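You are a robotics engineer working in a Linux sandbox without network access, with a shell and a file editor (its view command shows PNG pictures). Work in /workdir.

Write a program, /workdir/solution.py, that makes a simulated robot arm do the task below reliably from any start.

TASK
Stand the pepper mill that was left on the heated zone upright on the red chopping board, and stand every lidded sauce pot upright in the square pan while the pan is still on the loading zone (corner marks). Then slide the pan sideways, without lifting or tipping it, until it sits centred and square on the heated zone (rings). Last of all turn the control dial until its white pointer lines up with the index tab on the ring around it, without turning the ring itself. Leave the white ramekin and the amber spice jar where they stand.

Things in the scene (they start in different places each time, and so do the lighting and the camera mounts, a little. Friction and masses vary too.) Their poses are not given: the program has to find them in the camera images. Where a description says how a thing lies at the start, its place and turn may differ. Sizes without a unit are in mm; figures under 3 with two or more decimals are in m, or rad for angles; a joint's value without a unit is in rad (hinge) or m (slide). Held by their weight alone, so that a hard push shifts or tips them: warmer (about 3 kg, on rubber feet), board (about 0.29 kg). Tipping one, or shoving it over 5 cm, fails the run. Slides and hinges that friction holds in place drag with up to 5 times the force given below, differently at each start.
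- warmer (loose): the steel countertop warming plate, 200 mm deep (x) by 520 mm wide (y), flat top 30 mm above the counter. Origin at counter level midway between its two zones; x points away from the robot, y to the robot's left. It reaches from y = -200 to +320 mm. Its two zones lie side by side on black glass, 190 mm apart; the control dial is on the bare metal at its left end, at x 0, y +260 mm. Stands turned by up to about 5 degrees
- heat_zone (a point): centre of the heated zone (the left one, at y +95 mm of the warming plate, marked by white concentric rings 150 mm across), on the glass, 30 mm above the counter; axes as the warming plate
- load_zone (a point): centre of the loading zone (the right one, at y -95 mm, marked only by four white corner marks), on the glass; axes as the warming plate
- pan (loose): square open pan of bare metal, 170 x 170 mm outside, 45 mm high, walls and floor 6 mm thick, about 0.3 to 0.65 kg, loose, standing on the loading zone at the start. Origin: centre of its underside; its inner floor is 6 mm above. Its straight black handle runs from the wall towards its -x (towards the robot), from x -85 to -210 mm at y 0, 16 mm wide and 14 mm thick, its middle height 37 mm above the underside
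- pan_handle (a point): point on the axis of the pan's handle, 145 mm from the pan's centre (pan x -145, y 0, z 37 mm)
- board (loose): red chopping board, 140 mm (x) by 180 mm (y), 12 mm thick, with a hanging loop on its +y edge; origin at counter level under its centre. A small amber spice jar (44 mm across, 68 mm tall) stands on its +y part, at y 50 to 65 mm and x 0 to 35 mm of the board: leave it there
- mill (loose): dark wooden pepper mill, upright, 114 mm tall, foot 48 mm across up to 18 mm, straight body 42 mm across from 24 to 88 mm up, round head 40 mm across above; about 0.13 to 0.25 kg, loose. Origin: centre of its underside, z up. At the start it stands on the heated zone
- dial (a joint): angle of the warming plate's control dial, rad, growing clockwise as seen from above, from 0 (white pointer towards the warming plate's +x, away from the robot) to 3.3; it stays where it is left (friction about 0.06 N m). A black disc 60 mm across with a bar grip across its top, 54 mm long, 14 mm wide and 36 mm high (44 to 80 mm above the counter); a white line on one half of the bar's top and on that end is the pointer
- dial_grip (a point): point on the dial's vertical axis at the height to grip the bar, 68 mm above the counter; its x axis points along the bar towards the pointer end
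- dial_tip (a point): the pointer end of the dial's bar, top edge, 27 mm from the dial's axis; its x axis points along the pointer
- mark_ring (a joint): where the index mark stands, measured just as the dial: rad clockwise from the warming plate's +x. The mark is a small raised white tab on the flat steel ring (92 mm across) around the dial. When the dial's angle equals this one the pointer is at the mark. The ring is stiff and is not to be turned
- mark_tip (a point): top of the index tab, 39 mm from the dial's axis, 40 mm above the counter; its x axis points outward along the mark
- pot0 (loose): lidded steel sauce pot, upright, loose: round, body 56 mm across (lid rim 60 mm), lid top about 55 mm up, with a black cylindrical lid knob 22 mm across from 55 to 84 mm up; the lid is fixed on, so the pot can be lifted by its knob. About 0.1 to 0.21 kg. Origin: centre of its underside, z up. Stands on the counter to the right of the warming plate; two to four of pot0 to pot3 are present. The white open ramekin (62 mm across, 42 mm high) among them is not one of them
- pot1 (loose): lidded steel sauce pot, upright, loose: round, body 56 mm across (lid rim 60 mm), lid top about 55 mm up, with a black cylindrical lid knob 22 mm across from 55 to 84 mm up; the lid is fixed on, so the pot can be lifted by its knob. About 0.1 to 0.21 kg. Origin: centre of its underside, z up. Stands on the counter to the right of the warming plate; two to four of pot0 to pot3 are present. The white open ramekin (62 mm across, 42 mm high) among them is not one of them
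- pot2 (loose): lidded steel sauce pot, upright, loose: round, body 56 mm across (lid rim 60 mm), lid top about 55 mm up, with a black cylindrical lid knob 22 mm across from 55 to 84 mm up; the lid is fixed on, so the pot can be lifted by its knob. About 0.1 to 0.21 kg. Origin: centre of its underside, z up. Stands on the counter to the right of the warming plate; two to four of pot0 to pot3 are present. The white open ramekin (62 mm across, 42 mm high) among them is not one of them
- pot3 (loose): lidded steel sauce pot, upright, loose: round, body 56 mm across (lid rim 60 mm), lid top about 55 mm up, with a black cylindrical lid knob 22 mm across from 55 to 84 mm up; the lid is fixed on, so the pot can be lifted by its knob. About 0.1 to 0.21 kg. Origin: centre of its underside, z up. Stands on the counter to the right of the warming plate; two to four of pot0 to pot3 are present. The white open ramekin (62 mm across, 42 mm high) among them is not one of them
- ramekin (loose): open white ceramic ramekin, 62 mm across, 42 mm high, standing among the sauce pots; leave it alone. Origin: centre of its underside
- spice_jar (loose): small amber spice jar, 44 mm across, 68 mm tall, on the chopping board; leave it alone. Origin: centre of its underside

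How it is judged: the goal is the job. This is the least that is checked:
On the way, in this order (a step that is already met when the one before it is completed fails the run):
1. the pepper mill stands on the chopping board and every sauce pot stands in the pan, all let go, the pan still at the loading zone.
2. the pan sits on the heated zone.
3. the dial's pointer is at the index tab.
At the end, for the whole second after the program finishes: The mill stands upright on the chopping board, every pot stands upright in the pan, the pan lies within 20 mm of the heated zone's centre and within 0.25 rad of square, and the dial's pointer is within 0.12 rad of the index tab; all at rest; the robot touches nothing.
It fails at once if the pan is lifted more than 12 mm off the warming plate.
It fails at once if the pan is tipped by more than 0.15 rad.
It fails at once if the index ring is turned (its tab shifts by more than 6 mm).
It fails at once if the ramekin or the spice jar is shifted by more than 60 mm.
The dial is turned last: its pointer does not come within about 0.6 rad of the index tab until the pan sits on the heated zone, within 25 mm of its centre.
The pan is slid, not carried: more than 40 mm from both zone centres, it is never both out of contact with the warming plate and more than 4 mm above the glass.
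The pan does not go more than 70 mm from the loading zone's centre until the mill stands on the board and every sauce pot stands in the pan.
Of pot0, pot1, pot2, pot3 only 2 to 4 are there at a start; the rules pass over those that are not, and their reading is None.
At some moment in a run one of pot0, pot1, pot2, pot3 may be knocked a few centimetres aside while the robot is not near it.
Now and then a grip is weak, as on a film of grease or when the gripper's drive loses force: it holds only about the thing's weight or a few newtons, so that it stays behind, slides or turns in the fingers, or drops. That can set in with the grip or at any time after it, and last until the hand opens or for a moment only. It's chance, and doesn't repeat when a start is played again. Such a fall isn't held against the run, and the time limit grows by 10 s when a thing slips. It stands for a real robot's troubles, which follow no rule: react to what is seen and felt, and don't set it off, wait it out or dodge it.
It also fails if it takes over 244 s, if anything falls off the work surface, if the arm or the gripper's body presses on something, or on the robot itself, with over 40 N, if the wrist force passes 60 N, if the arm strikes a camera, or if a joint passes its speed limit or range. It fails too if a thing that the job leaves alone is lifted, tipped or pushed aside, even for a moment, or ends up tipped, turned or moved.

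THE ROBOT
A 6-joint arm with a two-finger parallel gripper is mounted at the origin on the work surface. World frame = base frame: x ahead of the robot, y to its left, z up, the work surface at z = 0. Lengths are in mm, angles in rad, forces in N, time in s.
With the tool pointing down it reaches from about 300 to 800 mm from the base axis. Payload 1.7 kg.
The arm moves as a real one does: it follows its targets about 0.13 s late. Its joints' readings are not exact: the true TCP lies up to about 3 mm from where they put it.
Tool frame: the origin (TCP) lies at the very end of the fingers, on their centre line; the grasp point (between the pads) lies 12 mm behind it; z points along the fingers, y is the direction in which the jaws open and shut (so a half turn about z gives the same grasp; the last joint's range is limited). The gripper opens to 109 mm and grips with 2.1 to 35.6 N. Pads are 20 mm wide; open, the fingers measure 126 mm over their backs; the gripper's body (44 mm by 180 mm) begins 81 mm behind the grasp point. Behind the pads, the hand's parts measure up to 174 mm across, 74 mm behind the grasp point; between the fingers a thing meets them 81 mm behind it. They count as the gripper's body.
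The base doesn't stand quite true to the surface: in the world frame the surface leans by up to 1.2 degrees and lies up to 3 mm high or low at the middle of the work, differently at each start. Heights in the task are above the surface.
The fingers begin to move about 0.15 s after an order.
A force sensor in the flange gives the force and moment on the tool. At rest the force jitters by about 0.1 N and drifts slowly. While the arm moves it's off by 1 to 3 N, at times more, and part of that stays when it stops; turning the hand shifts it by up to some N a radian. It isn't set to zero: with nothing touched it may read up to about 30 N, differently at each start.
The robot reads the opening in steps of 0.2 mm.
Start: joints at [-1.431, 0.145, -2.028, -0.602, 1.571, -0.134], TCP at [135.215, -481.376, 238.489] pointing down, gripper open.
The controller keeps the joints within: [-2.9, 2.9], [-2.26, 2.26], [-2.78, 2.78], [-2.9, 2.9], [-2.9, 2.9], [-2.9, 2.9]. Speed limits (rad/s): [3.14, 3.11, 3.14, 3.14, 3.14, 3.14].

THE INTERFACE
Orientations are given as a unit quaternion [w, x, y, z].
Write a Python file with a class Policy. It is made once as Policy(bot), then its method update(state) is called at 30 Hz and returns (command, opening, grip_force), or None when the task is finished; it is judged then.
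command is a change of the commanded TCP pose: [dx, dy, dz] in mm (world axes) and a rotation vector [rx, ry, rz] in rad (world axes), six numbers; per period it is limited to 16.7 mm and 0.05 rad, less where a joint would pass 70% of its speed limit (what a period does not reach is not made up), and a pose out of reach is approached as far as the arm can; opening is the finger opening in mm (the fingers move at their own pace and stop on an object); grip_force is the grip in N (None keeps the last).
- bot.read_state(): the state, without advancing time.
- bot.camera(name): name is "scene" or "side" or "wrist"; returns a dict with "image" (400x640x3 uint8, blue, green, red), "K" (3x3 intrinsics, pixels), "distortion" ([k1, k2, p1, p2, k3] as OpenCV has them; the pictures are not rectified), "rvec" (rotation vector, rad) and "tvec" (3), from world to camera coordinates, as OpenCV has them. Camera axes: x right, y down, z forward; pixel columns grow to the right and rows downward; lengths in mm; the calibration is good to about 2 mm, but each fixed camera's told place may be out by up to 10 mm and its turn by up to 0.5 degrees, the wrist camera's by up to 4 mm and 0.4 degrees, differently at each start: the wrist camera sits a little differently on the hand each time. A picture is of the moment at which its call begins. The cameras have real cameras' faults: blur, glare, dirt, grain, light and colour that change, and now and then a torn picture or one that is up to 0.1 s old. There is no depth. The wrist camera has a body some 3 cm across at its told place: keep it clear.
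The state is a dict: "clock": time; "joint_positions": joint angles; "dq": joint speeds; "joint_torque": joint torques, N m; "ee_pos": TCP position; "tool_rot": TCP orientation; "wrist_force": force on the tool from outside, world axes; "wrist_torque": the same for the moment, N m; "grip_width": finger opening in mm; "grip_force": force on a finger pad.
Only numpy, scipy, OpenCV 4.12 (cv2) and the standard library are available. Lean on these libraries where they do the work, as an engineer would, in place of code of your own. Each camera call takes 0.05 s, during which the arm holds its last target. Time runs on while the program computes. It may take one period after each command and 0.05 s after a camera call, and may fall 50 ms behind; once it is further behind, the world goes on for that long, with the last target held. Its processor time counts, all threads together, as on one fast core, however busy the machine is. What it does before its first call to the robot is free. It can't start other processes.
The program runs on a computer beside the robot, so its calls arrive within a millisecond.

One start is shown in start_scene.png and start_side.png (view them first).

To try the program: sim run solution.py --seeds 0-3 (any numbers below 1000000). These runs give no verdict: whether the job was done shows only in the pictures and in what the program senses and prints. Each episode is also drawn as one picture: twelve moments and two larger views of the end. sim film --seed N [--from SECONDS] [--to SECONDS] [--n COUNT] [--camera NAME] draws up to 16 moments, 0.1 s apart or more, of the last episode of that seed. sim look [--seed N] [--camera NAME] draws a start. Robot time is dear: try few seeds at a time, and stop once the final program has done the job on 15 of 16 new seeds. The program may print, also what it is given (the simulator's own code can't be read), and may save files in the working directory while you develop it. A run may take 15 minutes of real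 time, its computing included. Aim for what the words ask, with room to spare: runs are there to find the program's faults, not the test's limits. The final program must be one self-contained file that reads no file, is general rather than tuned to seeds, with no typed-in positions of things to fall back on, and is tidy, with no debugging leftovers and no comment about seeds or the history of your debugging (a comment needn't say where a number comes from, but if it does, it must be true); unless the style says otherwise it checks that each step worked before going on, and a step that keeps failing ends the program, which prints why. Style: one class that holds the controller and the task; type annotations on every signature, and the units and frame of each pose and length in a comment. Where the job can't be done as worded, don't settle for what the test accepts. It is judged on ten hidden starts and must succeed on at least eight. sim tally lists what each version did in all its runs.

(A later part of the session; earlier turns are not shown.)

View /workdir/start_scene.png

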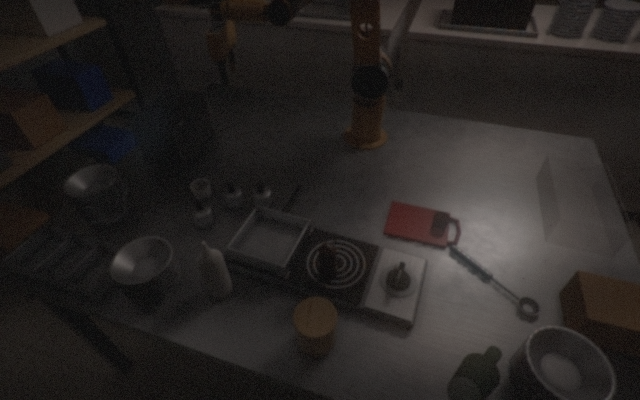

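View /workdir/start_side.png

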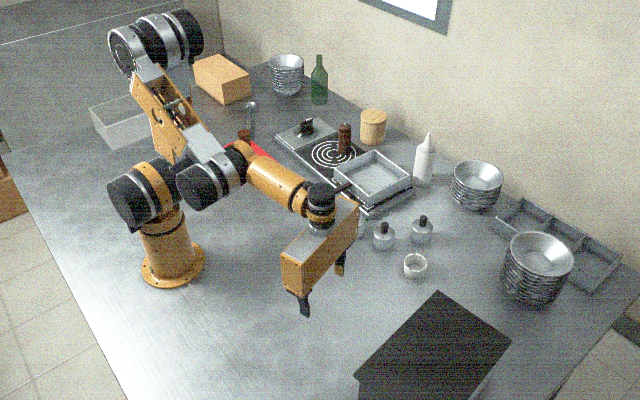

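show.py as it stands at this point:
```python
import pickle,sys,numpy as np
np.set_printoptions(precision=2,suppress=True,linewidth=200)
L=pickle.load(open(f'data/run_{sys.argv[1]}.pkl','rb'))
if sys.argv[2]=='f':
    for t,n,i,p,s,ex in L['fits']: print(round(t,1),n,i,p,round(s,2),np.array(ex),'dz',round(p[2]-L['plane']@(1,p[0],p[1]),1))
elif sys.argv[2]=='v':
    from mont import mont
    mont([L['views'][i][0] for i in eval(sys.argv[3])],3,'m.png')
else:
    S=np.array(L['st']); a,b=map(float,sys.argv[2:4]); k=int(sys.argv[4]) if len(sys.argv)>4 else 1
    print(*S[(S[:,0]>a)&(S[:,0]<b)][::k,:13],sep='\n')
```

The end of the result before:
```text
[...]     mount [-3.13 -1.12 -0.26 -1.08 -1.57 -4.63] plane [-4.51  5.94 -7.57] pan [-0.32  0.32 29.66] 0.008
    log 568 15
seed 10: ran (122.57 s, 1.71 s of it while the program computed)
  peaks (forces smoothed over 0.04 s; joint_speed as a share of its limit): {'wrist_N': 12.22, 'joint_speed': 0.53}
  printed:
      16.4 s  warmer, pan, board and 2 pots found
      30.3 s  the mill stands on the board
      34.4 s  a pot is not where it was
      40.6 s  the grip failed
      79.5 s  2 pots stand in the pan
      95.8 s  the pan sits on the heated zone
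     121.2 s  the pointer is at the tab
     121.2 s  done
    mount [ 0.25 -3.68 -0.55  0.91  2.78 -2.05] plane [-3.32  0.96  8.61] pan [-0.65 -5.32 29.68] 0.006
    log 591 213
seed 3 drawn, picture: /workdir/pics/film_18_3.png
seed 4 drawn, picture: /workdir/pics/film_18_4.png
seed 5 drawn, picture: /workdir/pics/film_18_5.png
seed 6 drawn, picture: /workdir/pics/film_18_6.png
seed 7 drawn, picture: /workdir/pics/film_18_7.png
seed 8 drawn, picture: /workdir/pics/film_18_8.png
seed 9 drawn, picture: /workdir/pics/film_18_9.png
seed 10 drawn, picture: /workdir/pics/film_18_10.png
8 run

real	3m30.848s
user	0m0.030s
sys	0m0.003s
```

View /workdir/pics/film_18_5.png

```bash
cd /workdir; python3 show.py 588_53 f | grep -v RINGS|head -40; python3 show.py 588_53 70.5 73 2; echo; python3 show.py 588_53 92.5 94.5 2; echo S4;  python3 show.py 679_24 69 72 2; echo S7;  python3 show.py 617_-8 21 23 2; echo S10; python3 show.py 591_213 38.5 41 2; echo S9; python3 show.py 568_15 f | grep -v RINGS; python3 show.py 568_15 36 44 4
```

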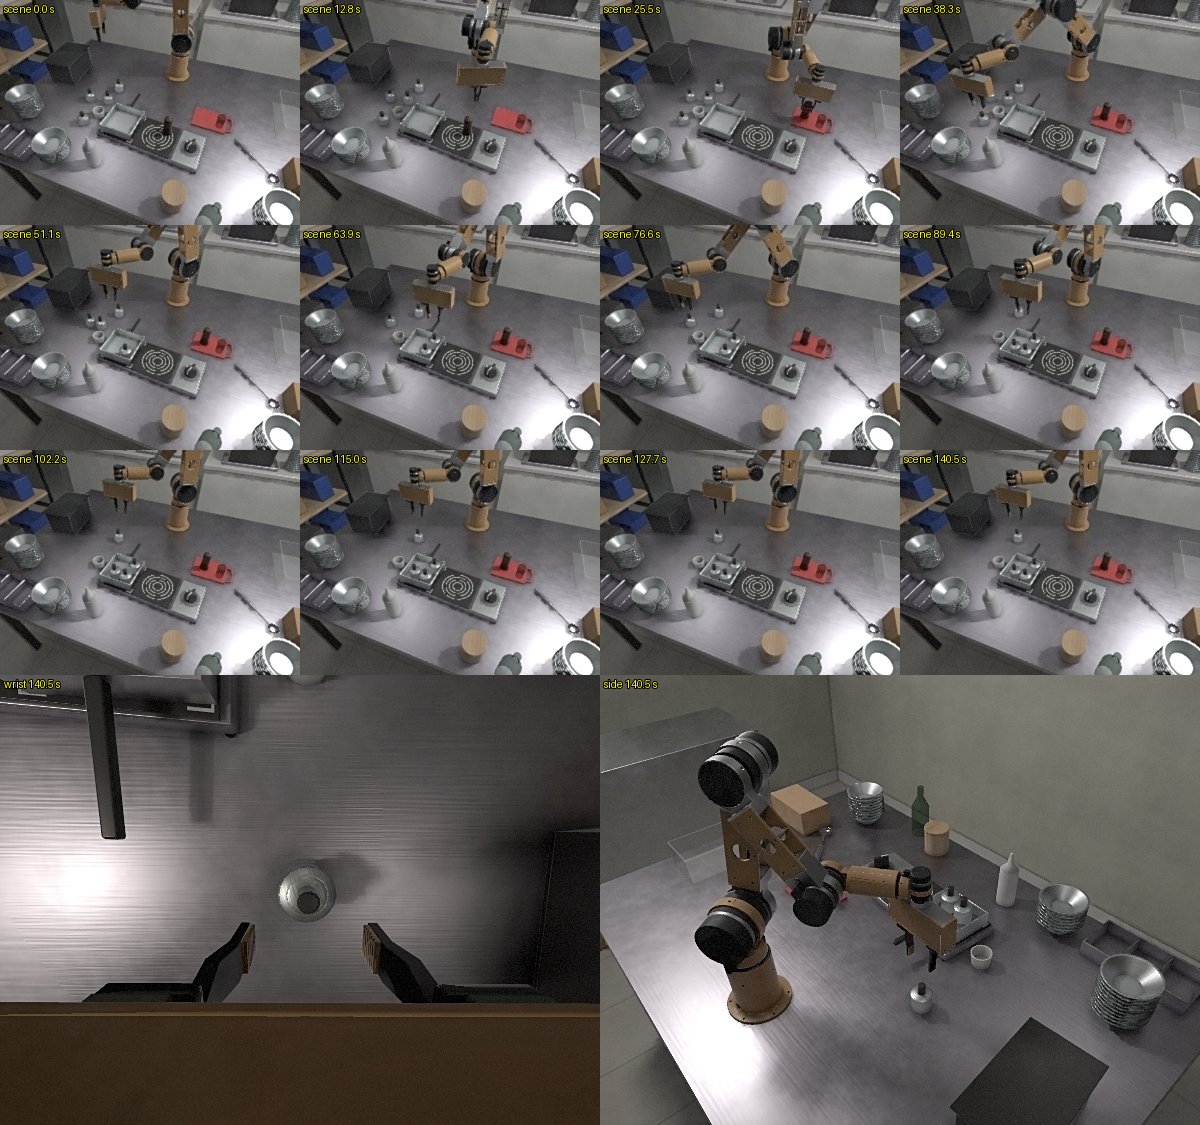

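```text
16.4 PLATE [5, 6, 7, 8] [587.95  53.12  -1.04  -0.07] 0.51 [] dz 0.9
16.4 PAN [8, 2] [ 577.52 -140.17   25.1    -0.04] 0.65 [] dz 31.2
16.4 POT [0, 1, 2] [ 300.54 -301.14  -13.63    0.  ] 0.56 [0.78 0.49] dz -0.9
16.4 POT [0, 1, 2] [ 621.17 -350.61  -10.96    0.  ] 0.49 [0.74 0.39] dz -0.9
16.4 POT [0, 1, 2] [ 445.96 -416.66  -12.76    0.  ] 0.54 [0.73 0.46] dz 0.7
16.4 POT [0, 1, 2] [ 430.03 -308.67  -10.92    0.  ] 0.56 [0.72 0.49] dz 0.4
16.4 BOARD [3, 4] [358.81 278.76  -1.04  -0.01] 0.85 [] dz -1.1
16.4 BOARD [3, 4] [360.01 280.72  -0.03  -0.03] 0.78 [] dz -0.2
18.7 MILL [9] [545.67  87.25  28.24   0.  ] 0.71 [] dz 30.0
31.8 MILL [10] [360.12 245.41  11.41   0.  ] 0.82 [] dz 12.0
36.0 POT [11] [ 620.77 -350.4   -10.02    0.  ] 0.6 [0.83 0.47] dz 0.0
36.0 POT [11] [ 538.55 -314.54  -10.19    0.  ] 0.42 [0.52 0.37] dz 0.0
50.1 PAN [12, 13] [ 572.41 -139.65   25.27   -0.03] 0.71 [] dz 31.5
50.1 POT [12, 13] [ 617.98 -105.32   26.94    0.  ] 0.58 [0.72 0.51] dz 31.9
50.1 POT [12, 13] [510.18 -77.74  12.27   0.  ] 0.38 [0.55 0.33] dz 17.9
51.7 POT [14] [ 447.06 -344.1   -11.92    0.  ] 0.57 [0.71 0.5 ] dz -0.0
51.7 POT [14] [ 341.06 -318.4   -12.62    0.  ] 0.26 [0.48 0.18] dz -0.0
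52.7 POT [15] [ 447.19 -344.72  -11.89    0.  ] 0.61 [0.82 0.48] dz 0.0
52.7 POT [15] [ 447.03 -416.87  -13.48    0.  ] 0.63 [0.65 0.62] dz -0.1
67.5 PAN [16, 17] [ 572.57 -139.72   25.37   -0.03] 0.7 [] dz 31.6
67.5 POT [16, 17] [537.36 -91.59  29.61   0.  ] 0.63 [0.79 0.56] dz 35.2
67.5 POT [16, 17] [ 616.75 -105.14   30.21    0.  ] 0.59 [0.73 0.52] dz 35.2
69.2 POT [18] [ 447.13 -416.25  -13.34    0.  ] 0.62 [0.81 0.51] dz 0.1
69.2 POT [18] [ 519.94 -354.3   -11.26    0.  ] 0.25 [0.43 0.2 ] dz 0.0
74.9 POT [19] [ 446.97 -416.72  -13.4     0.  ] 0.62 [0.81 0.5 ] dz 0.0
74.9 POT [19] [ 519.41 -354.21  -11.23    0.  ] 0.23 [0.47 0.16] dz 0.0
89.0 PAN [20, 21] [ 572.46 -139.66   25.29   -0.03] 0.7 [] dz 31.5
89.0 POT [20, 21] [537.63 -91.72  28.98   0.  ] 0.64 [0.79 0.57] dz 34.6
89.0 POT [20, 21] [ 616.93 -105.22   29.34    0.  ] 0.58 [0.72 0.52] dz 34.3
89.0 POT [20, 21] [ 607.79 -167.92   28.78    0.  ] 0.58 [0.72 0.51] dz 35.1
90.8 POT [22] [ 303.74 -301.25  -12.64    0.  ] 0.61 [0.81 0.49] dz 0.0
96.7 POT [23] [ 303.95 -301.49  -12.65    0.  ] 0.62 [0.81 0.51] dz 0.0
102.4 POT [24] [ 304.23 -302.4   -12.66    0.  ] 0.62 [0.81 0.5 ] dz 0.0
108.2 POT [25] [ 304.84 -303.06  -12.67    0.  ] 0.62 [0.81 0.5 ] dz 0.0
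114.6 POT [26] [ 305.11 -303.92  -12.68    0.  ] 0.61 [0.81 0.49] dz 0.0
121.1 POT [27] [ 306.16 -304.95  -12.69    0.  ] 0.62 [0.81 0.5 ] dz 0.0
127.5 POT [28] [ 306.47 -306.45  -12.7     0.  ] 0.62 [0.81 0.5 ] dz 0.0
133.9 POT [29] [ 307.78 -307.37  -12.73    0.  ] 0.62 [0.81 0.51] dz 0.0
[  70.53  447.06 -416.64  122.08   -0.85  -14.2    -2.42   -0.95    0.01    0.39   45.92    0.     46.  ]
[  70.59  447.47 -416.68  121.79   -0.91  -14.33   -1.67   -0.93    0.02    0.36   45.92    0.     46.  ]
[  70.66  447.85 -416.84  122.14   -0.61  -14.35   -1.46   -0.93   -0.01    0.37   45.92    0.     46.  ]
[  70.72  447.87 -416.72  122.08   -0.8   -14.01   -1.58   -0.91    0.      0.36   45.92    0.     46.  ]
[  70.79  447.78 -416.55  121.91   -0.75  -14.02   -1.74   -0.93    0.      0.35   45.92    0.     46.  ]
[  70.86  447.71 -416.44  121.8    -1.03  -14.08   -1.75   -0.93    0.      0.38   45.92    0.     46.  ]
[  70.92  447.68 -416.41  121.76   -0.83  -14.14   -1.8    -0.93    0.01    0.38   45.92    0.     46.  ]
[  70.99  447.85 -416.6   121.97   -0.98  -13.86   -1.25   -0.92    0.01    0.37   45.92    0.     46.  ]
[  71.06  448.26 -417.08  121.21   -1.14  -14.57   -1.41   -0.96    0.02    0.38   45.92    0.     46.  ]
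[  71.12  448.27 -417.08  117.51   -0.99  -13.77   -1.73   -0.94    0.03    0.36   45.92    0.     46.  ]
[  71.19  447.95 -416.58  111.84   -0.4   -13.65   -2.     -0.92   -0.02    0.35   45.92    0.     46.  ]
[  71.26  447.59 -416.16  105.92   -0.4   -13.87   -1.65   -0.9    -0.01    0.34   45.92    0.     46.  ]
[  71.33  447.42 -415.98  100.56   -0.71  -13.43   -1.65   -0.92   -0.      0.35   45.92    0.     46.  ]
[  71.39  447.41 -415.94   95.7    -0.94  -14.19   -1.67   -0.91    0.01    0.36   45.92    0.     46.  ]
[  71.46  447.49 -415.93   91.1    -0.63  -13.8    -1.36   -0.92    0.01    0.37   45.92    0.     46.  ]
[  71.53  447.51 -415.95   86.54   -0.41  -15.3    -2.28   -0.95   -0.01    0.35   45.92    0.     46.  ]
[  71.59  447.5  -415.96   81.93   -0.71  -14.19   -1.93   -0.95   -0.02    0.36   45.92    0.     46.  ]
[  71.66  447.48 -415.93   77.26   -0.5   -14.31   -1.51   -0.91   -0.      0.35   45.92    0.     46.  ]
[  71.72  447.46 -415.91   72.58   -0.22  -14.3    -1.12   -0.9     0.01    0.36   45.92    0.     46.  ]
[  71.79  447.44 -415.89   67.88   -0.16  -14.43   -0.7    -0.91    0.01    0.35   45.92    0.     46.  ]
[  71.86  447.43 -415.86   63.19   -0.4   -14.44   -1.32   -0.92   -0.01    0.37   45.92    0.     46.  ]
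[  71.92  447.39 -415.83   58.48   -0.28  -14.19   -1.77   -0.92   -0.01    0.34   45.92    0.     46.  ]
[  71.99  447.35 -415.78   53.81   -0.81  -13.68   -2.27   -0.93   -0.01    0.35   45.92    0.     46.  ]
[  72.06  447.16 -415.56   49.47   -0.78  -14.41   -1.76   -0.91    0.02    0.36   45.92    0.     46.  ]
[  72.12  446.91 -415.26   46.58   -0.89  -14.34   -1.48   -0.91    0.02    0.35   45.92    0.74   46.  ]
[  72.19  447.38 -415.7    46.64   -0.75  -13.87    0.56   -0.81    0.03    0.35   45.92    1.01   46.  ]
[  72.26  447.37 -415.7    46.63   -0.5   -13.85    0.55   -0.83   -0.01    0.35   45.92    1.29   46.  ]
[  72.33  447.37 -415.7    46.65   -0.57  -14.13    0.11   -0.85   -0.01    0.35   45.92    0.98   46.  ]
[  72.39  447.33 -415.66   46.65   -0.12  -14.51    0.58   -0.91   -0.07    0.33   45.92    1.15   46.  ]
[  72.46  447.31 -415.64   46.63   -0.21  -14.54    1.05   -0.92   -0.07    0.34   45.92    1.29   46.  ]
[  72.53  447.31 -415.64   46.64   -0.24  -14.51    1.12   -0.93   -0.07    0.34   45.92    1.41   46.  ]
[  72.59  447.3  -415.62   46.62   -0.08  -14.66    1.29   -0.93   -0.08    0.33   45.92    1.55   46.  ]
[  72.66  447.29 -415.6    46.61   -0.08  -14.6     1.58   -0.93   -0.09    0.36   45.92    1.67   46.  ]
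[  72.72  447.13 -415.44   47.26   -0.46  -14.93   -1.65   -0.95   -0.      0.36   45.92    0.     46.  ]
[  72.79  446.36 -414.54   50.07   -0.84  -14.99   -3.18   -0.97   -0.02    0.36   45.92    0.     46.  ]
[  72.86  446.02 -414.16   57.02   -1.37  -14.89   -2.76   -0.94    0.      0.39   45.92    0.     46.  ]
[  72.92  445.96 -414.09   66.53   -1.37  -14.39   -1.62   -0.94   -0.01    0.37   45.92    0.     46.  ]
[  72.99  445.62 -413.69   75.97   -2.01  -14.39   -2.35   -0.96   -0.01    0.37   45.92    0.     46.  ]

[  92.51  304.25 -301.36  121.18   -1.05  -14.56   -1.88   -0.95    0.01    0.39   45.92    0.     46.  ]
[  92.58  304.18 -301.24  121.12   -1.13  -14.56   -1.66   -0.93   -0.      0.38   45.92    0.     46.  ]
[  92.64  304.13 -301.18  121.09   -0.92  -14.48   -1.71   -0.94    0.      0.36   45.92    0.     46.  ]
[  92.71  304.23 -301.31  121.31   -1.15  -14.32   -1.91   -0.94    0.02    0.37   45.92    0.     46.  ]
[  92.78  304.75 -302.01  121.84   -1.2   -14.09   -1.58   -0.93    0.03    0.37   45.92    0.     46.  ]
[  92.84  305.1  -302.51  119.91   -0.77  -14.28   -0.55   -0.94    0.      0.36   45.92    0.     46.  ]
[  92.91  304.85 -302.16  115.03   -0.98  -14.08   -2.78   -0.94    0.01    0.36   45.92    0.     46.  ]
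[  92.97  304.48 -301.66  109.47   -1.26  -14.21   -2.88   -0.92   -0.01    0.35   45.92    0.     46.  ]
[  93.04  304.33 -301.45  104.39   -1.48  -13.97   -2.44   -0.91    0.03    0.36   45.92    0.     46.  ]
[  93.11  304.3  -301.41   99.67   -0.41  -14.18   -2.06   -0.91   -0.      0.33   45.92    0.     46.  ]
[  93.17  304.3  -301.42   95.07   -0.33  -13.78   -1.41   -0.92   -0.02    0.36   45.92    0.     46.  ]
[  93.24  304.31 -301.42   90.47   -1.11  -14.46   -1.84   -0.95    0.01    0.37   45.92    0.     46.  ]
[  93.31  304.29 -301.42   85.86   -0.98  -14.71   -2.13   -0.95   -0.      0.36   45.92    0.     46.  ]
[  93.38  304.29 -301.4    81.25   -0.84  -14.31   -1.44   -0.89    0.03    0.36   45.92    0.     46.  ]
[  93.44  304.28 -301.39   76.64   -0.94  -13.64   -2.02   -0.9    -0.01    0.33   45.92    0.     46.  ]
[  93.51  304.27 -301.39   72.02   -0.27  -13.74   -2.37   -0.91    0.      0.35   45.92    0.     46.  ]
[  93.58  304.27 -301.38   67.41   -0.51  -13.89   -2.16   -0.94   -0.03    0.36   45.92    0.     46.  ]
[  93.64  304.26 -301.37   62.79   -1.28  -14.73   -2.08   -0.96   -0.01    0.36   45.92    0.     46.  ]
[  93.71  304.26 -301.36   58.19   -1.08  -14.01   -1.61   -0.94   -0.02    0.37   45.92    0.     46.  ]
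[  93.78  304.16 -301.22   53.63   -0.56  -14.08   -1.29   -0.95    0.      0.37   45.92    0.     46.  ]
[  93.84  303.85 -300.8    49.74   -1.11  -14.57   -1.44   -0.92   -0.      0.37   45.92    0.     46.  ]
[  93.91  303.86 -300.73   48.05   -2.1   -11.98    8.47   -0.23    0.23    0.39   46.1     5.02   46.  ]
[  93.97  304.1  -301.11   48.21   -1.2   -13.29    1.55   -0.67    0.09    0.37   46.1     1.56   46.  ]
[  94.04  304.1  -301.11   48.22   -1.2   -13.13    1.69   -0.66    0.1     0.37   45.92    1.68   46.  ]
[  94.11  304.06 -301.05   48.2    -0.24  -14.61    2.25   -0.89   -0.09    0.33   45.92    1.96   46.  ]
[  94.17  304.05 -301.04   48.2    -0.04  -14.5     2.33   -0.88   -0.12    0.33   45.92    2.03   46.  ]
[  94.24  304.02 -301.     48.18    0.07  -14.5     2.61   -0.89   -0.15    0.34   45.92    2.24   46.  ]
[  94.31  304.   -300.97   48.16    0.08  -14.66    3.08   -0.89   -0.15    0.33   45.92    2.44   46.  ]
[  94.38  303.88 -300.95   48.32   -0.26  -14.28   -1.93   -0.93    0.      0.37   45.92    0.     46.  ]
[  94.44  303.62 -300.64   49.12   -0.02  -14.27   -2.38   -0.95   -0.03    0.36   45.92    0.     46.  ]
S4
[  69.02  367.03 -222.65  132.01   -3.9    -2.77   -1.69   -0.06    0.1     0.01   45.92    0.     46.  ]
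[  69.08  366.65 -222.32  126.94   -4.15   -3.18   -2.8    -0.05    0.11    0.     45.92    0.     46.  ]
[  69.15  366.22 -221.96  121.42   -4.49   -3.11   -3.02   -0.07    0.12    0.01   45.92    0.     46.  ]
[  69.22  366.05 -221.81  116.34   -4.27   -3.98   -2.82   -0.06    0.1    -0.01   45.92    0.     46.  ]
[  69.28  365.99 -221.77  111.57   -4.08   -3.16   -2.59   -0.05    0.11   -0.01   45.92    0.     46.  ]
[  69.35  365.98 -221.75  106.91   -4.     -2.75   -2.76   -0.07    0.09   -0.     45.92    0.     46.  ]
[  69.42  365.95 -221.73  102.23   -3.53   -2.55   -2.83   -0.06    0.08   -0.01   45.92    0.     46.  ]
[  69.48  365.92 -221.71   97.56   -4.05   -3.52   -2.86   -0.07    0.12    0.     45.92    0.     46.  ]
[  69.55  365.9  -221.69   92.88   -3.9    -3.42   -2.69   -0.07    0.09    0.     45.92    0.     46.  ]
[  69.62  365.87 -221.66   88.19   -4.49   -2.97   -3.24   -0.06    0.1     0.     45.92    0.     46.  ]
[  69.68  365.85 -221.64   83.51   -4.32   -3.26   -2.74   -0.05    0.12   -0.     45.92    0.     46.  ]
[  69.75  365.81 -221.61   78.82   -3.47   -2.85   -2.39   -0.07    0.1    -0.01   45.92    0.     46.  ]
[  69.82  365.79 -221.6    74.15   -4.17   -2.86   -2.35   -0.06    0.11    0.     45.92    0.     46.  ]
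[  69.88  365.76 -221.57   69.46   -4.23   -2.47   -3.03   -0.06    0.1     0.01   45.92    0.     46.  ]
[  69.95  365.61 -221.45   64.84   -4.28   -3.35   -3.04   -0.06    0.09   -0.     45.92    0.     46.  ]
[  70.02  365.21 -221.11   60.95   -4.46   -3.04   -3.01   -0.07    0.1    -0.01   45.92    0.     46.  ]
[  70.08  364.98 -220.91   59.03   -4.13   -2.63   -3.51   -0.05    0.09   -0.     45.92    0.     46.  ]
[  70.15  365.24 -221.13   59.06   -4.53   -2.65   -2.8    -0.06    0.11    0.     45.92    0.     46.  ]
[  70.22  365.44 -221.3    59.3    -4.43   -2.75   -2.87   -0.08    0.1     0.01   45.92    0.      0.  ]
[  70.28  365.49 -221.34   59.35   -4.4    -2.95   -2.86   -0.06    0.1     0.01   45.92    0.      0.  ]
[  70.35  365.49 -221.34   59.36   -4.47   -2.8    -3.     -0.07    0.08    0.     45.92    0.      0.  ]
[  70.42  365.5  -221.35   59.37   -4.28   -2.6    -2.99   -0.05    0.1    -0.01   42.66    0.      0.  ]
[  70.48  365.5  -221.36   59.37   -4.14   -2.54   -3.06   -0.07    0.1    -0.     33.88    0.      0.  ]
[  70.55  365.5  -221.35   59.36   -4.28   -2.51   -2.99   -0.07    0.1     0.     23.91    0.      0.  ]
[  70.62  365.46 -221.43   59.39   -4.45   -3.     -3.73   -0.08    0.12   -0.     21.33   29.99    0.  ]
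[  70.68  365.46 -221.43   59.38   -4.34   -2.86   -3.58   -0.08    0.11    0.     21.33   29.99    0.  ]
[  70.75  365.39 -221.56   59.39   -3.92   -2.83   -3.62   -0.05    0.07    0.     21.33   29.99    0.  ]
[  70.82  365.34 -221.72   59.42   -4.08   -2.31   -1.57    0.02    0.04    0.     21.67   14.95    0.  ]
[  70.88  365.28 -221.86   59.57   -4.75   -2.89   -5.26   -0.08    0.14   -0.01   21.67   14.09    0.  ]
[  70.95  364.97 -221.76   61.07   -3.8    -3.09   -4.66   -0.1     0.05    0.     21.67   14.04    0.  ]
[  71.02  363.58 -220.7    64.71   -4.66   -2.64   -5.27   -0.08    0.09    0.     21.67   14.04    0.  ]
[  71.08  362.46 -219.8    72.01   -4.37   -3.51   -5.56   -0.06    0.1    -0.01   21.67   14.04    0.  ]
[  71.15  362.48 -219.84   82.19   -4.99   -3.82   -3.67   -0.06    0.1    -0.01   21.33   14.03    0.  ]
[  71.22  363.13 -220.41   93.6    -4.09   -2.77   -2.76   -0.05    0.08   -0.     11.87    0.      0.  ]
[  71.28  364.33 -221.43  105.14   -4.84   -4.22   -2.43   -0.05    0.12    0.01    2.92    0.      0.  ]
[  71.35  365.56 -222.57  108.86   -4.23   -2.15   -2.13   -0.04    0.09   -0.02    0.69    0.      0.  ]
[  71.42  365.05 -222.37  105.46   -4.38   -2.16   -2.21   -0.05    0.1    -0.01    0.52    0.      0.  ]
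[  71.48  363.93 -221.59  101.81   -3.98   -2.16   -3.59   -0.05    0.11   -0.01    0.52    0.      0.  ]
[  71.55  363.38 -221.18  100.33   -4.37   -2.91   -3.44   -0.06    0.09    0.01    0.52    0.      0.  ]
[  71.62  363.45 -221.24  100.38   -4.31   -2.74   -2.53   -0.07    0.11    0.      0.52    0.     44.  ]
[  71.68  363.53 -221.3   100.48   -4.25   -2.72   -2.88   -0.08    0.1    -0.02    0.52    0.     44.  ]
[  71.75  363.5  -221.29  100.48   -4.47   -2.74   -2.85   -0.06    0.12   -0.      0.52    0.     44.  ]
[  71.82  363.47 -221.26  100.47   -4.52   -2.67   -2.55   -0.07    0.1    -0.02    3.78    0.     44.  ]
[  71.88  363.44 -221.24  100.46   -4.87   -2.71   -2.56   -0.07    0.12   -0.     12.56    0.     44.  ]
[  71.95  363.44 -221.24  100.47   -4.44   -2.67   -2.53   -0.07    0.12    0.     22.53    0.     44.  ]
S7
[ 21.01 619.5    8.01  85.09  -1.38  -6.01   1.23  -0.13   0.03  -0.04  66.05   0.     0.  ]
[ 21.07 619.5    8.01  85.1   -1.59  -6.16   1.18  -0.14   0.02  -0.06  66.05   0.     0.  ]
[ 21.14 619.49   8.01  85.09  -1.49  -6.13   1.27  -0.13   0.02  -0.04  62.61   0.     0.  ]
[ 21.21 619.5    8.01  85.1   -1.6   -6.09   1.31  -0.11   0.02  -0.05  54.01   0.     0.  ]
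< truncated lines 159-161 >
... -1.62  -6.55   1.91  -0.13   0.01  -0.06  41.97  29.95   0.  ]
[ 21.48 619.51   7.89  85.11  -1.58  -6.5    1.94  -0.12   0.03  -0.05  41.97  29.95   0.  ]
[ 21.54 619.5    7.9   85.1   -1.41  -5.92   1.05  -0.03   0.02  -0.04  42.31   5.69   0.  ]
[ 21.61 619.49   7.9   85.09  -1.49  -6.03   1.19  -0.05   0.02  -0.06  42.31   4.43   0.  ]
[ 21.68 619.6    7.9   85.51  -1.37  -6.1    0.49  -0.01   0.05  -0.04  42.31   4.36   0.  ]
[ 21.74 619.41   7.91  87.43  -1.2   -6.45  -0.12  -0.03  -0.01  -0.06  42.31   4.36   0.  ]
[ 21.81 618.49   7.99  90.14  -1.66  -6.71  -0.04  -0.08   0.02  -0.06  42.31   4.36   0.  ]
[ 21.88 618.75   7.97  93.65  -1.41  -6.22   0.53  -0.06   0.05  -0.05  42.31   4.36   0.  ]
[ 21.94 619.62   7.88  96.3   -1.71  -5.9    0.04  -0.06   0.04  -0.05  42.31   4.36   0.  ]
[ 22.01 619.84   7.88  97.12  -1.66  -6.    -0.01  -0.08   0.05  -0.05  42.31   4.36   0.  ]
[ 22.07 619.78   7.87  97.76  -0.67  -6.24   0.69  -0.08  -0.06  -0.05  42.31   4.35   0.  ]
[ 22.14 615.84   8.21  97.1   -0.57  -7.09   0.63  -0.21  -0.11  -0.06  42.31   4.36   0.  ]
[ 22.21 608.56   8.68  96.48  -0.7   -5.43   1.55  -0.12  -0.11  -0.06  42.31   4.36   0.  ]
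[ 22.27 599.04   8.49  96.23  -2.52  -6.9    0.72  -0.03   0.26  -0.05  40.76   4.15   0.  ]
[ 22.34 588.65   7.85  96.31  -1.4   -6.54   1.02  -0.14   0.02  -0.05  21.67   0.     0.  ]
[ 22.41 584.06   7.66  97.3   -1.17  -5.8    1.37  -0.06   0.08  -0.05   5.68   0.     0.  ]
[ 22.48 588.84   7.13  99.83  -1.44  -7.07   2.08  -0.13   0.    -0.04   1.38   0.     0.  ]
[ 22.54 592.29   6.78 100.54  -1.74  -6.31   1.08  -0.11   0.06  -0.04   0.52   0.16   0.  ]
[ 22.61 592.39   6.77  99.14  -1.51  -6.62   1.28  -0.12   0.02  -0.05   0.52   0.     0.  ]
[ 22.68 591.81   6.83  97.89  -1.35  -6.1    0.99  -0.11   0.03  -0.04   0.52   0.    64.  ]
[ 22.74 591.58   6.85  97.4   -1.07  -6.13   0.88  -0.14   0.02  -0.04   0.52   0.    64.  ]
[ 22.81 591.45   6.87  97.17  -1.13  -6.13   0.81  -0.13   0.01  -0.05   0.52   0.    64.  ]
[ 22.88 591.36   6.94  97.02  -1.28  -6.06   1.12  -0.13   0.    -0.05   3.78   0.    64.  ]
[ 22.94 591.28   7.23  96.87  -1.53  -6.37   1.15  -0.15   0.02  -0.06  12.56   0.    64.  ]
S10
[  38.52  598.34 -409.79   88.41    3.9    12.19    9.01   -0.47    0.29   -0.18   45.92    0.     46.  ]
[  38.58  598.34 -409.86   83.83    4.42   11.91    9.37   -0.46    0.3    -0.16   45.92    0.     46.  ]
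[  38.65  598.37 -409.89   79.19    3.96   11.66    9.11   -0.47    0.29   -0.16   45.92    0.     46.  ]
[  38.72  598.39 -409.89   74.54    4.71   11.12    8.67   -0.46    0.29   -0.14   45.92    0.     46.  ]
[  38.78  598.42 -409.92   69.91    4.28   11.61    8.93   -0.47    0.29   -0.14   45.92    0.     46.  ]
[  38.85  598.43 -409.95   65.26    3.37   12.15    9.62   -0.49    0.29   -0.16   45.92    0.     46.  ]
[  38.92  598.43 -409.95   60.63    4.16   12.12    9.16   -0.47    0.3    -0.15   45.92    0.     46.  ]
[  38.98  598.29 -409.82   56.35    3.86   12.76    8.83   -0.47    0.29   -0.16   45.92    0.     46.  ]
[  39.05  598.04 -409.62   53.45    4.18   12.03    8.34   -0.49    0.3    -0.17   45.92    0.     46.  ]
[  39.12  598.07 -409.64   52.69    3.84   11.85    9.04   -0.49    0.29   -0.17   45.92    0.     46.  ]
[  39.18  598.13 -409.99   52.93    3.74   11.67    9.4    -0.49    0.29   -0.17   45.92    0.     46.  ]
[  39.25  597.99 -410.22   52.95    3.6    11.84    8.95   -0.5     0.3    -0.18   45.92    0.      0.  ]
[  39.32  597.9  -410.36   52.95    3.89   11.88    8.93   -0.47    0.29   -0.17   45.92    0.      0.  ]
[  39.38  597.86 -410.41   52.94    3.82   11.93    9.14   -0.5     0.28   -0.17   45.41    0.      0.  ]
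[  39.45  597.85 -410.44   52.95    3.83   11.77    9.3    -0.49    0.29   -0.19   38.53    0.      0.  ]
[  39.52  597.84 -410.45   52.95    3.92   11.99    9.31   -0.49    0.29   -0.17   29.07    0.      0.  ]
[  39.58  597.81 -410.45   52.92    3.92   12.52    8.32   -0.35    0.27   -0.18   21.33   30.01    0.  ]
[  39.65  597.81 -410.44   52.92    3.76   12.09    8.14   -0.47    0.28   -0.19   21.33   29.99    0.  ]
[  39.72  597.81 -410.45   52.91    3.52   11.78    8.28   -0.46    0.29   -0.17   21.33   29.99    0.  ]
[  39.78  597.82 -410.46   52.93    3.89   11.93    8.61   -0.46    0.27   -0.18   21.84    6.43    0.  ]
[  39.85  597.83 -410.45   52.94    3.87   12.05    8.71   -0.46    0.28   -0.18   21.84    4.51    0.  ]
[  39.92  597.84 -410.47   53.11    3.45   12.37    7.95   -0.44    0.32   -0.18   21.84    4.42    0.  ]
[  39.98  597.95 -410.56   55.82    3.97   11.52    7.27   -0.48    0.25   -0.17   21.84    4.42    0.  ]
[  40.05  597.16 -409.92   61.58    4.69   11.55    7.51   -0.49    0.29   -0.13   21.84    4.42    0.  ]
[  40.12  596.64 -409.47   70.97    4.17   10.31    7.74   -0.49    0.3    -0.14   21.67    4.41    0.  ]
[  40.18  596.97 -409.74   82.82    4.17   11.86    9.62   -0.44    0.28   -0.14   18.75    0.      0.  ]
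[  40.25  598.06 -410.65   94.91    3.54   12.01   10.56   -0.45    0.31   -0.17    4.82    0.      0.  ]
[  40.32  598.62 -411.11   97.51    4.77   12.09    8.03   -0.45    0.31   -0.15    1.2     0.      0.  ]
[  40.38  598.69 -411.18   95.14    4.47   11.06    8.8    -0.46    0.29   -0.16    0.52    0.      0.  ]
[  40.45  598.27 -410.83   91.91    4.23   11.37    9.14   -0.47    0.27   -0.15    0.52    0.      0.  ]
[  40.52  597.71 -410.36   89.53    4.43   11.06    9.18   -0.47    0.32   -0.15    0.52    0.      0.  ]
[  40.58  597.54 -410.21   88.6     4.59   11.62    9.21   -0.48    0.3    -0.16    0.52    0.     44.  ]
[  40.65  597.56 -410.23   88.43    4.51   11.86    9.25   -0.46    0.3    -0.16    0.52    0.     44.  ]
[  40.72  597.58 -410.26   88.42    4.46   11.75    9.48   -0.49    0.32   -0.15    0.52    0.     44.  ]
[  40.78  597.56 -410.24   88.33    4.25   11.66    9.54   -0.49    0.3    -0.15    3.78    0.     44.  ]
[  40.85  597.5  -410.19   88.15    4.25   11.64    9.21   -0.48    0.31   -0.17   12.56    0.     44.  ]
[  40.92  597.46 -410.16   88.01    4.22   11.56    9.11   -0.48    0.29   -0.17   22.53    0.     44.  ]
[  40.98  597.43 -410.13   87.89    4.23   11.48    9.27   -0.48    0.29   -0.15   32.85    0.     44.  ]
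S9
16.4 PLATE [5, 6, 7, 8] [567.86  14.76  -0.91   0.07] 0.46 [] dz 0.3
16.4 PAN [8, 2] [ 578.63 -176.74   29.66    0.05] 0.66 [] dz 29.4
16.4 POT [0, 1, 2] [ 409.9  -341.28    0.68    0.  ] 0.52 [0.72 0.44] dz 0.2
16.4 POT [0, 1, 2] [ 442.36 -427.45    1.15    0.  ] 0.53 [0.71 0.45] dz -0.2
16.4 BOARD [3, 4] [365.77 379.53  -0.91   0.01] 0.77 [] dz 4.3
16.4 BOARD [3, 4] [364.05 380.14  -5.51  -0.  ] 0.7 [] dz -0.3
18.6 MILL [9] [515.62  59.11  28.11   0.  ] 0.67 [] dz 30.0
30.4 MILL [10] [365.4  345.81   7.04   0.  ] 0.78 [] dz 12.0
33.3 POT [11] [ 410.04 -340.85    0.48    0.  ] 0.62 [0.79 0.52] dz -0.0
33.3 POT [11] [ 442.5  -427.28    1.37    0.  ] 0.61 [0.59 0.6 ] dz 0.0
33.3 POT [11] [ 440.81 -381.9     1.      0.  ] 0.27 [0.44 0.21] dz 0.0
48.5 PAN [12, 13] [ 578.05 -174.98   30.5     0.06] 0.66 [] dz 30.3
48.5 POT [12, 13] [ 581.07 -125.16   27.48    0.  ] 0.58 [0.74 0.52] dz 27.6
50.2 POT [14] [ 442.57 -427.24    1.33    0.  ] 0.62 [0.79 0.53] dz -0.0
61.5 PAN [15, 16] [ 578.08 -175.08   30.15    0.06] 0.68 [] dz 29.9
61.5 POT [15, 16] [ 613.78 -136.88   33.02    0.  ] 0.59 [0.7  0.54] dz 32.8
64.3 PAN [17, 18] [ 578.06 -175.02   30.23    0.06] 0.7 [] dz 30.0
64.3 POT [17, 18] [ 614.76 -137.17   33.08    0.  ] 0.59 [0.73 0.55] dz 32.9
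65.8 POT [19] [ 442.53 -427.38    1.36    0.  ] 0.63 [0.79 0.55] dz -0.0
81.0 PAN [20, 21] [ 578.08 -175.01   30.28    0.06] 0.67 [] dz 30.0
81.0 POT [20, 21] [ 539.39 -142.     31.26    0.  ] 0.6 [0.76 0.53] dz 31.5
81.0 POT [20, 21] [ 614.13 -137.01   32.21    0.  ] 0.59 [0.7  0.55] dz 32.0
85.1 POT [22, 23, 24] [ 613.73 -141.2    39.61    0.  ] 0.54 [0.68 0.48] dz 39.4
85.1 POT [22, 23, 24] [ 540.27 -140.45   35.13    0.  ] 0.48 [0.61 0.46] dz 35.4
100.8 PAN [25, 26] [567.52  15.06  28.54   0.08] 0.64 [] dz 29.8
100.8 POT [25, 26] [528.09  47.24  28.64   0.  ] 0.56 [0.72 0.5 ] dz 30.4
100.8 POT [25, 26] [602.81  54.19  29.38   0.  ] 0.57 [0.67 0.55] dz 30.7
103.3 DIAL [27, 28] [555.67 179.3   -2.    -0.13] 0.73 [] dz 0.6
103.3 TAB [27, 28] [555.67 179.3   -2.    -2.55] 0.77 [] dz 0.6
114.6 DIAL [29, 30] [555.63 179.42  -2.12  -1.33] 0.73 [] dz 0.4
114.6 TAB [29, 30] [555.63 179.42  -2.12  -2.55] 0.78 [] dz 0.4
126.7 DIAL [31, 32] [555.26 179.27  -3.83  -2.54] 0.72 [] dz -1.3
126.7 TAB [31, 32] [555.26 179.27  -3.83  -2.54] 0.7 [] dz -1.3
[  36.03  409.35 -340.41  117.97   -6.55    1.59   -6.26   -0.09   -0.13    0.05   45.92    0.     46.  ]
[  36.17  409.3  -340.6   108.55   -5.92    1.83   -5.94   -0.1    -0.12    0.06   45.92    0.     46.  ]
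[  36.3   409.39 -340.89   99.62   -6.74    1.7    -5.61   -0.09   -0.13    0.06   45.92    0.     46.  ]
[  36.43  409.4  -341.09   90.5    -6.19    0.72   -6.2    -0.09   -0.13    0.07   45.92    0.     46.  ]
[  36.57  409.39 -341.27   81.27   -6.61    1.92   -6.17   -0.09   -0.13    0.05   45.92    0.     46.  ]
[  36.7   409.37 -341.44   72.02   -6.19    1.68   -7.3    -0.11   -0.14    0.07   45.92    0.     46.  ]
[  36.83  409.14 -341.37   63.11   -5.95    1.3    -6.21   -0.08   -0.12    0.06   45.92    0.     46.  ]
[  36.97  408.9  -341.2    59.55   -6.29    1.7    -6.46   -0.1    -0.14    0.08   45.92    0.     46.  ]
[  37.1   409.21 -341.42   59.89   -6.5     1.84   -6.09   -0.08   -0.13    0.06   45.92    0.      0.  ]
[  37.23  409.21 -341.42   59.88   -6.34    1.77   -6.21   -0.09   -0.13    0.06   45.41    0.      0.  ]
[  37.37  409.21 -341.43   59.89   -6.18    1.78   -6.28   -0.08   -0.14    0.07   29.07    0.      0.  ]
[  37.5   409.25 -341.41   59.9    -6.46    1.91   -5.6    -0.12   -0.13    0.06   21.33   29.99    0.  ]
[  37.63  409.26 -341.42   59.91   -6.4     1.88   -5.76   -0.13   -0.13    0.04   21.33   29.99    0.  ]
[  37.77  409.44 -341.63   60.74   -6.58    1.6    -8.53   -0.13   -0.15    0.08   21.33   29.99    0.  ]
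[  37.9   408.1  -340.18   69.07   -7.19    1.55   -8.78   -0.1    -0.14    0.05   21.33   29.99    0.  ]
[  38.03  407.63 -339.67   88.51   -6.83    1.03   -8.5    -0.1    -0.13    0.06   21.33   29.99    0.  ]
[  38.17  408.19 -340.27  110.43   -6.8     2.55   -8.49   -0.11   -0.14    0.05   21.33   29.99    0.  ]
[  38.3   408.27 -340.36  131.33   -5.95    2.57   -7.96   -0.12   -0.15    0.06   21.33   29.99    0.  ]
[  38.43  408.74 -340.86  150.44   -6.33    1.93   -8.14   -0.09   -0.14    0.06   21.33   29.99    0.  ]
[  38.57  409.13 -341.28  159.12   -6.29    1.27   -7.92   -0.1    -0.14    0.06   21.33   29.99    0.  ]
[  38.7   409.98 -341.32  159.9    -7.09    1.26   -8.88   -0.12   -0.07    0.06   21.33   29.99    0.  ]
[  38.83  421.37 -340.    162.06   -6.5     1.76   -7.6    -0.13   -0.08    0.06   21.33   29.99    0.  ]
[  38.97  441.39 -335.66  161.15   -7.22    0.64   -7.38   -0.09   -0.13    0.06   21.33   29.99    0.  ]
[  39.1   462.55 -331.2   160.62   -6.6     2.17   -7.92   -0.09   -0.13    0.06   21.33   29.99    0.  ]
[  39.23  483.78 -327.03  160.64   -6.71    0.98   -8.42   -0.09   -0.12    0.07   21.33   29.99    0.  ]
[  39.37  504.96 -322.9   160.62   -6.82    1.38   -8.05   -0.1    -0.16    0.06   21.33   29.99    0.  ]
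[  39.5   526.14 -318.77  160.6    -7.13    1.87   -8.97   -0.1    -0.15    0.06   21.33   29.99    0.  ]
[  39.63  547.31 -314.64  160.58   -6.86    0.36   -7.99   -0.08   -0.12    0.06   21.33   29.99    0.  ]
[  39.77  568.49 -310.51  160.57   -6.92    1.61   -8.67   -0.1    -0.13    0.06   21.33   29.99    0.  ]
[  39.9   589.66 -306.38  160.54   -7.05    1.37   -8.38   -0.09   -0.13    0.07   21.33   29.99    0.  ]
[  40.03  609.54 -302.42  160.32   -6.81    1.76   -7.76   -0.09   -0.18    0.06   21.33   29.99    0.  ]
[  40.17  620.28 -299.86  159.35   -6.38    1.45   -8.18   -0.07   -0.2     0.07   21.33   29.99    0.  ]
[  40.3   621.63 -299.27  159.29   -6.98    1.18   -8.21   -0.12   -0.13    0.05   21.33   29.99    0.  ]
[  40.43  621.12 -292.42  157.38   -6.88   -0.04   -8.4    -0.17   -0.12    0.06   21.33   29.99    0.  ]
[  40.57  619.89 -273.13  157.12   -6.68    1.93   -9.15   -0.11   -0.14    0.07   21.33   29.99    0.  ]
[  40.7   619.39 -251.21  158.61   -5.72    0.24   -9.04   -0.1    -0.14    0.06   21.33   29.99    0.  ]
[  40.83  618.42 -229.65  158.71   -6.11    1.4    -9.34   -0.11   -0.13    0.06   21.33   29.99    0.  ]
[  40.97  617.36 -208.21  158.83   -6.77    0.42   -8.71   -0.09   -0.16    0.06   21.33   29.99    0.  ]
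[  41.1   616.33 -186.74  158.92   -6.23    2.38   -8.11   -0.09   -0.12    0.06   21.33   29.99    0.  ]
[  41.23  615.26 -165.24  158.85   -6.42    0.73   -7.68   -0.09   -0.14    0.05   21.33   29.99    0.  ]
[  41.37  614.34 -146.32  158.82   -6.67    1.72   -9.02   -0.03   -0.14    0.06   21.33   29.99    0.  ]
[  41.5   614.08 -138.42  158.93   -6.27    1.63   -8.14   -0.06   -0.14    0.06   21.33   29.99    0.  ]
[  41.63  614.41 -138.21  159.08   -6.37    1.51   -8.44   -0.09   -0.12    0.06   21.33   29.99    0.  ]
[  41.77  615.8  -138.68  151.76   -6.36    1.28   -7.33   -0.1    -0.15    0.06   21.33   29.99    0.  ]
[  41.9   614.79 -138.34  129.21   -5.45    1.12   -7.33   -0.08   -0.12    0.06   21.33   29.99    0.  ]
[  42.03  613.57 -137.92  109.46   -6.59    1.75   -9.07   -0.09   -0.14    0.05   21.33   29.99    0.  ]
[  42.17  613.58 -137.93  103.29   -6.88    1.49   -8.21   -0.11   -0.13    0.06   21.33   29.99    0.  ]
[  42.3   614.19 -138.07  103.78   -6.24    1.59   -7.75   -0.09   -0.14    0.05   21.33   29.99    0.  ]
[  42.43  614.21 -138.07  103.79   -6.46    1.61   -7.75   -0.09   -0.14    0.07   21.33   29.99    0.  ]
[  42.57  614.2  -138.06  103.69   -6.49    1.77   -7.67   -0.1    -0.12    0.06   21.33   29.99    0.  ]
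[  42.7   614.39 -138.13  102.46   -6.37    1.59   -7.85   -0.1    -0.14    0.04   21.33   29.99    0.  ]
[  42.83  613.82 -137.94  100.     -6.26    1.52   -8.19   -0.08   -0.14    0.06   21.33   29.99    0.  ]
[  42.97  613.73 -137.92   98.29   -5.65    1.48   -7.51   -0.09   -0.13    0.05   21.33   29.99    0.  ]
[  43.1   613.69 -137.89   96.75   -6.12    1.37   -8.35   -0.09   -0.15    0.06   21.33   29.99    0.  ]
[  43.23  613.64 -137.87   95.19   -6.19    1.51   -8.32   -0.09   -0.14    0.05   21.33   29.99    0.  ]
[  43.37  613.57 -137.86   93.59   -6.36    1.89   -8.22   -0.1    -0.13    0.06   21.33   29.99    0.  ]
[  43.5   613.59 -137.83   92.09   -7.21    2.31   -4.79    0.02   -0.04    0.07   21.33   29.99    0.  ]
[  43.63  614.52 -138.17   91.98   -7.49    1.87    0.02   -0.05    0.1     0.05   21.33   30.      0.  ]
[  43.77  614.54 -138.18   91.97   -7.46    1.95    0.27   -0.05    0.13    0.05   21.33   30.      0.  ]
[  43.9   614.54 -138.18   91.97   -7.45    2.03    0.31   -0.06    0.12    0.05   21.33   30.     44.  ]
```

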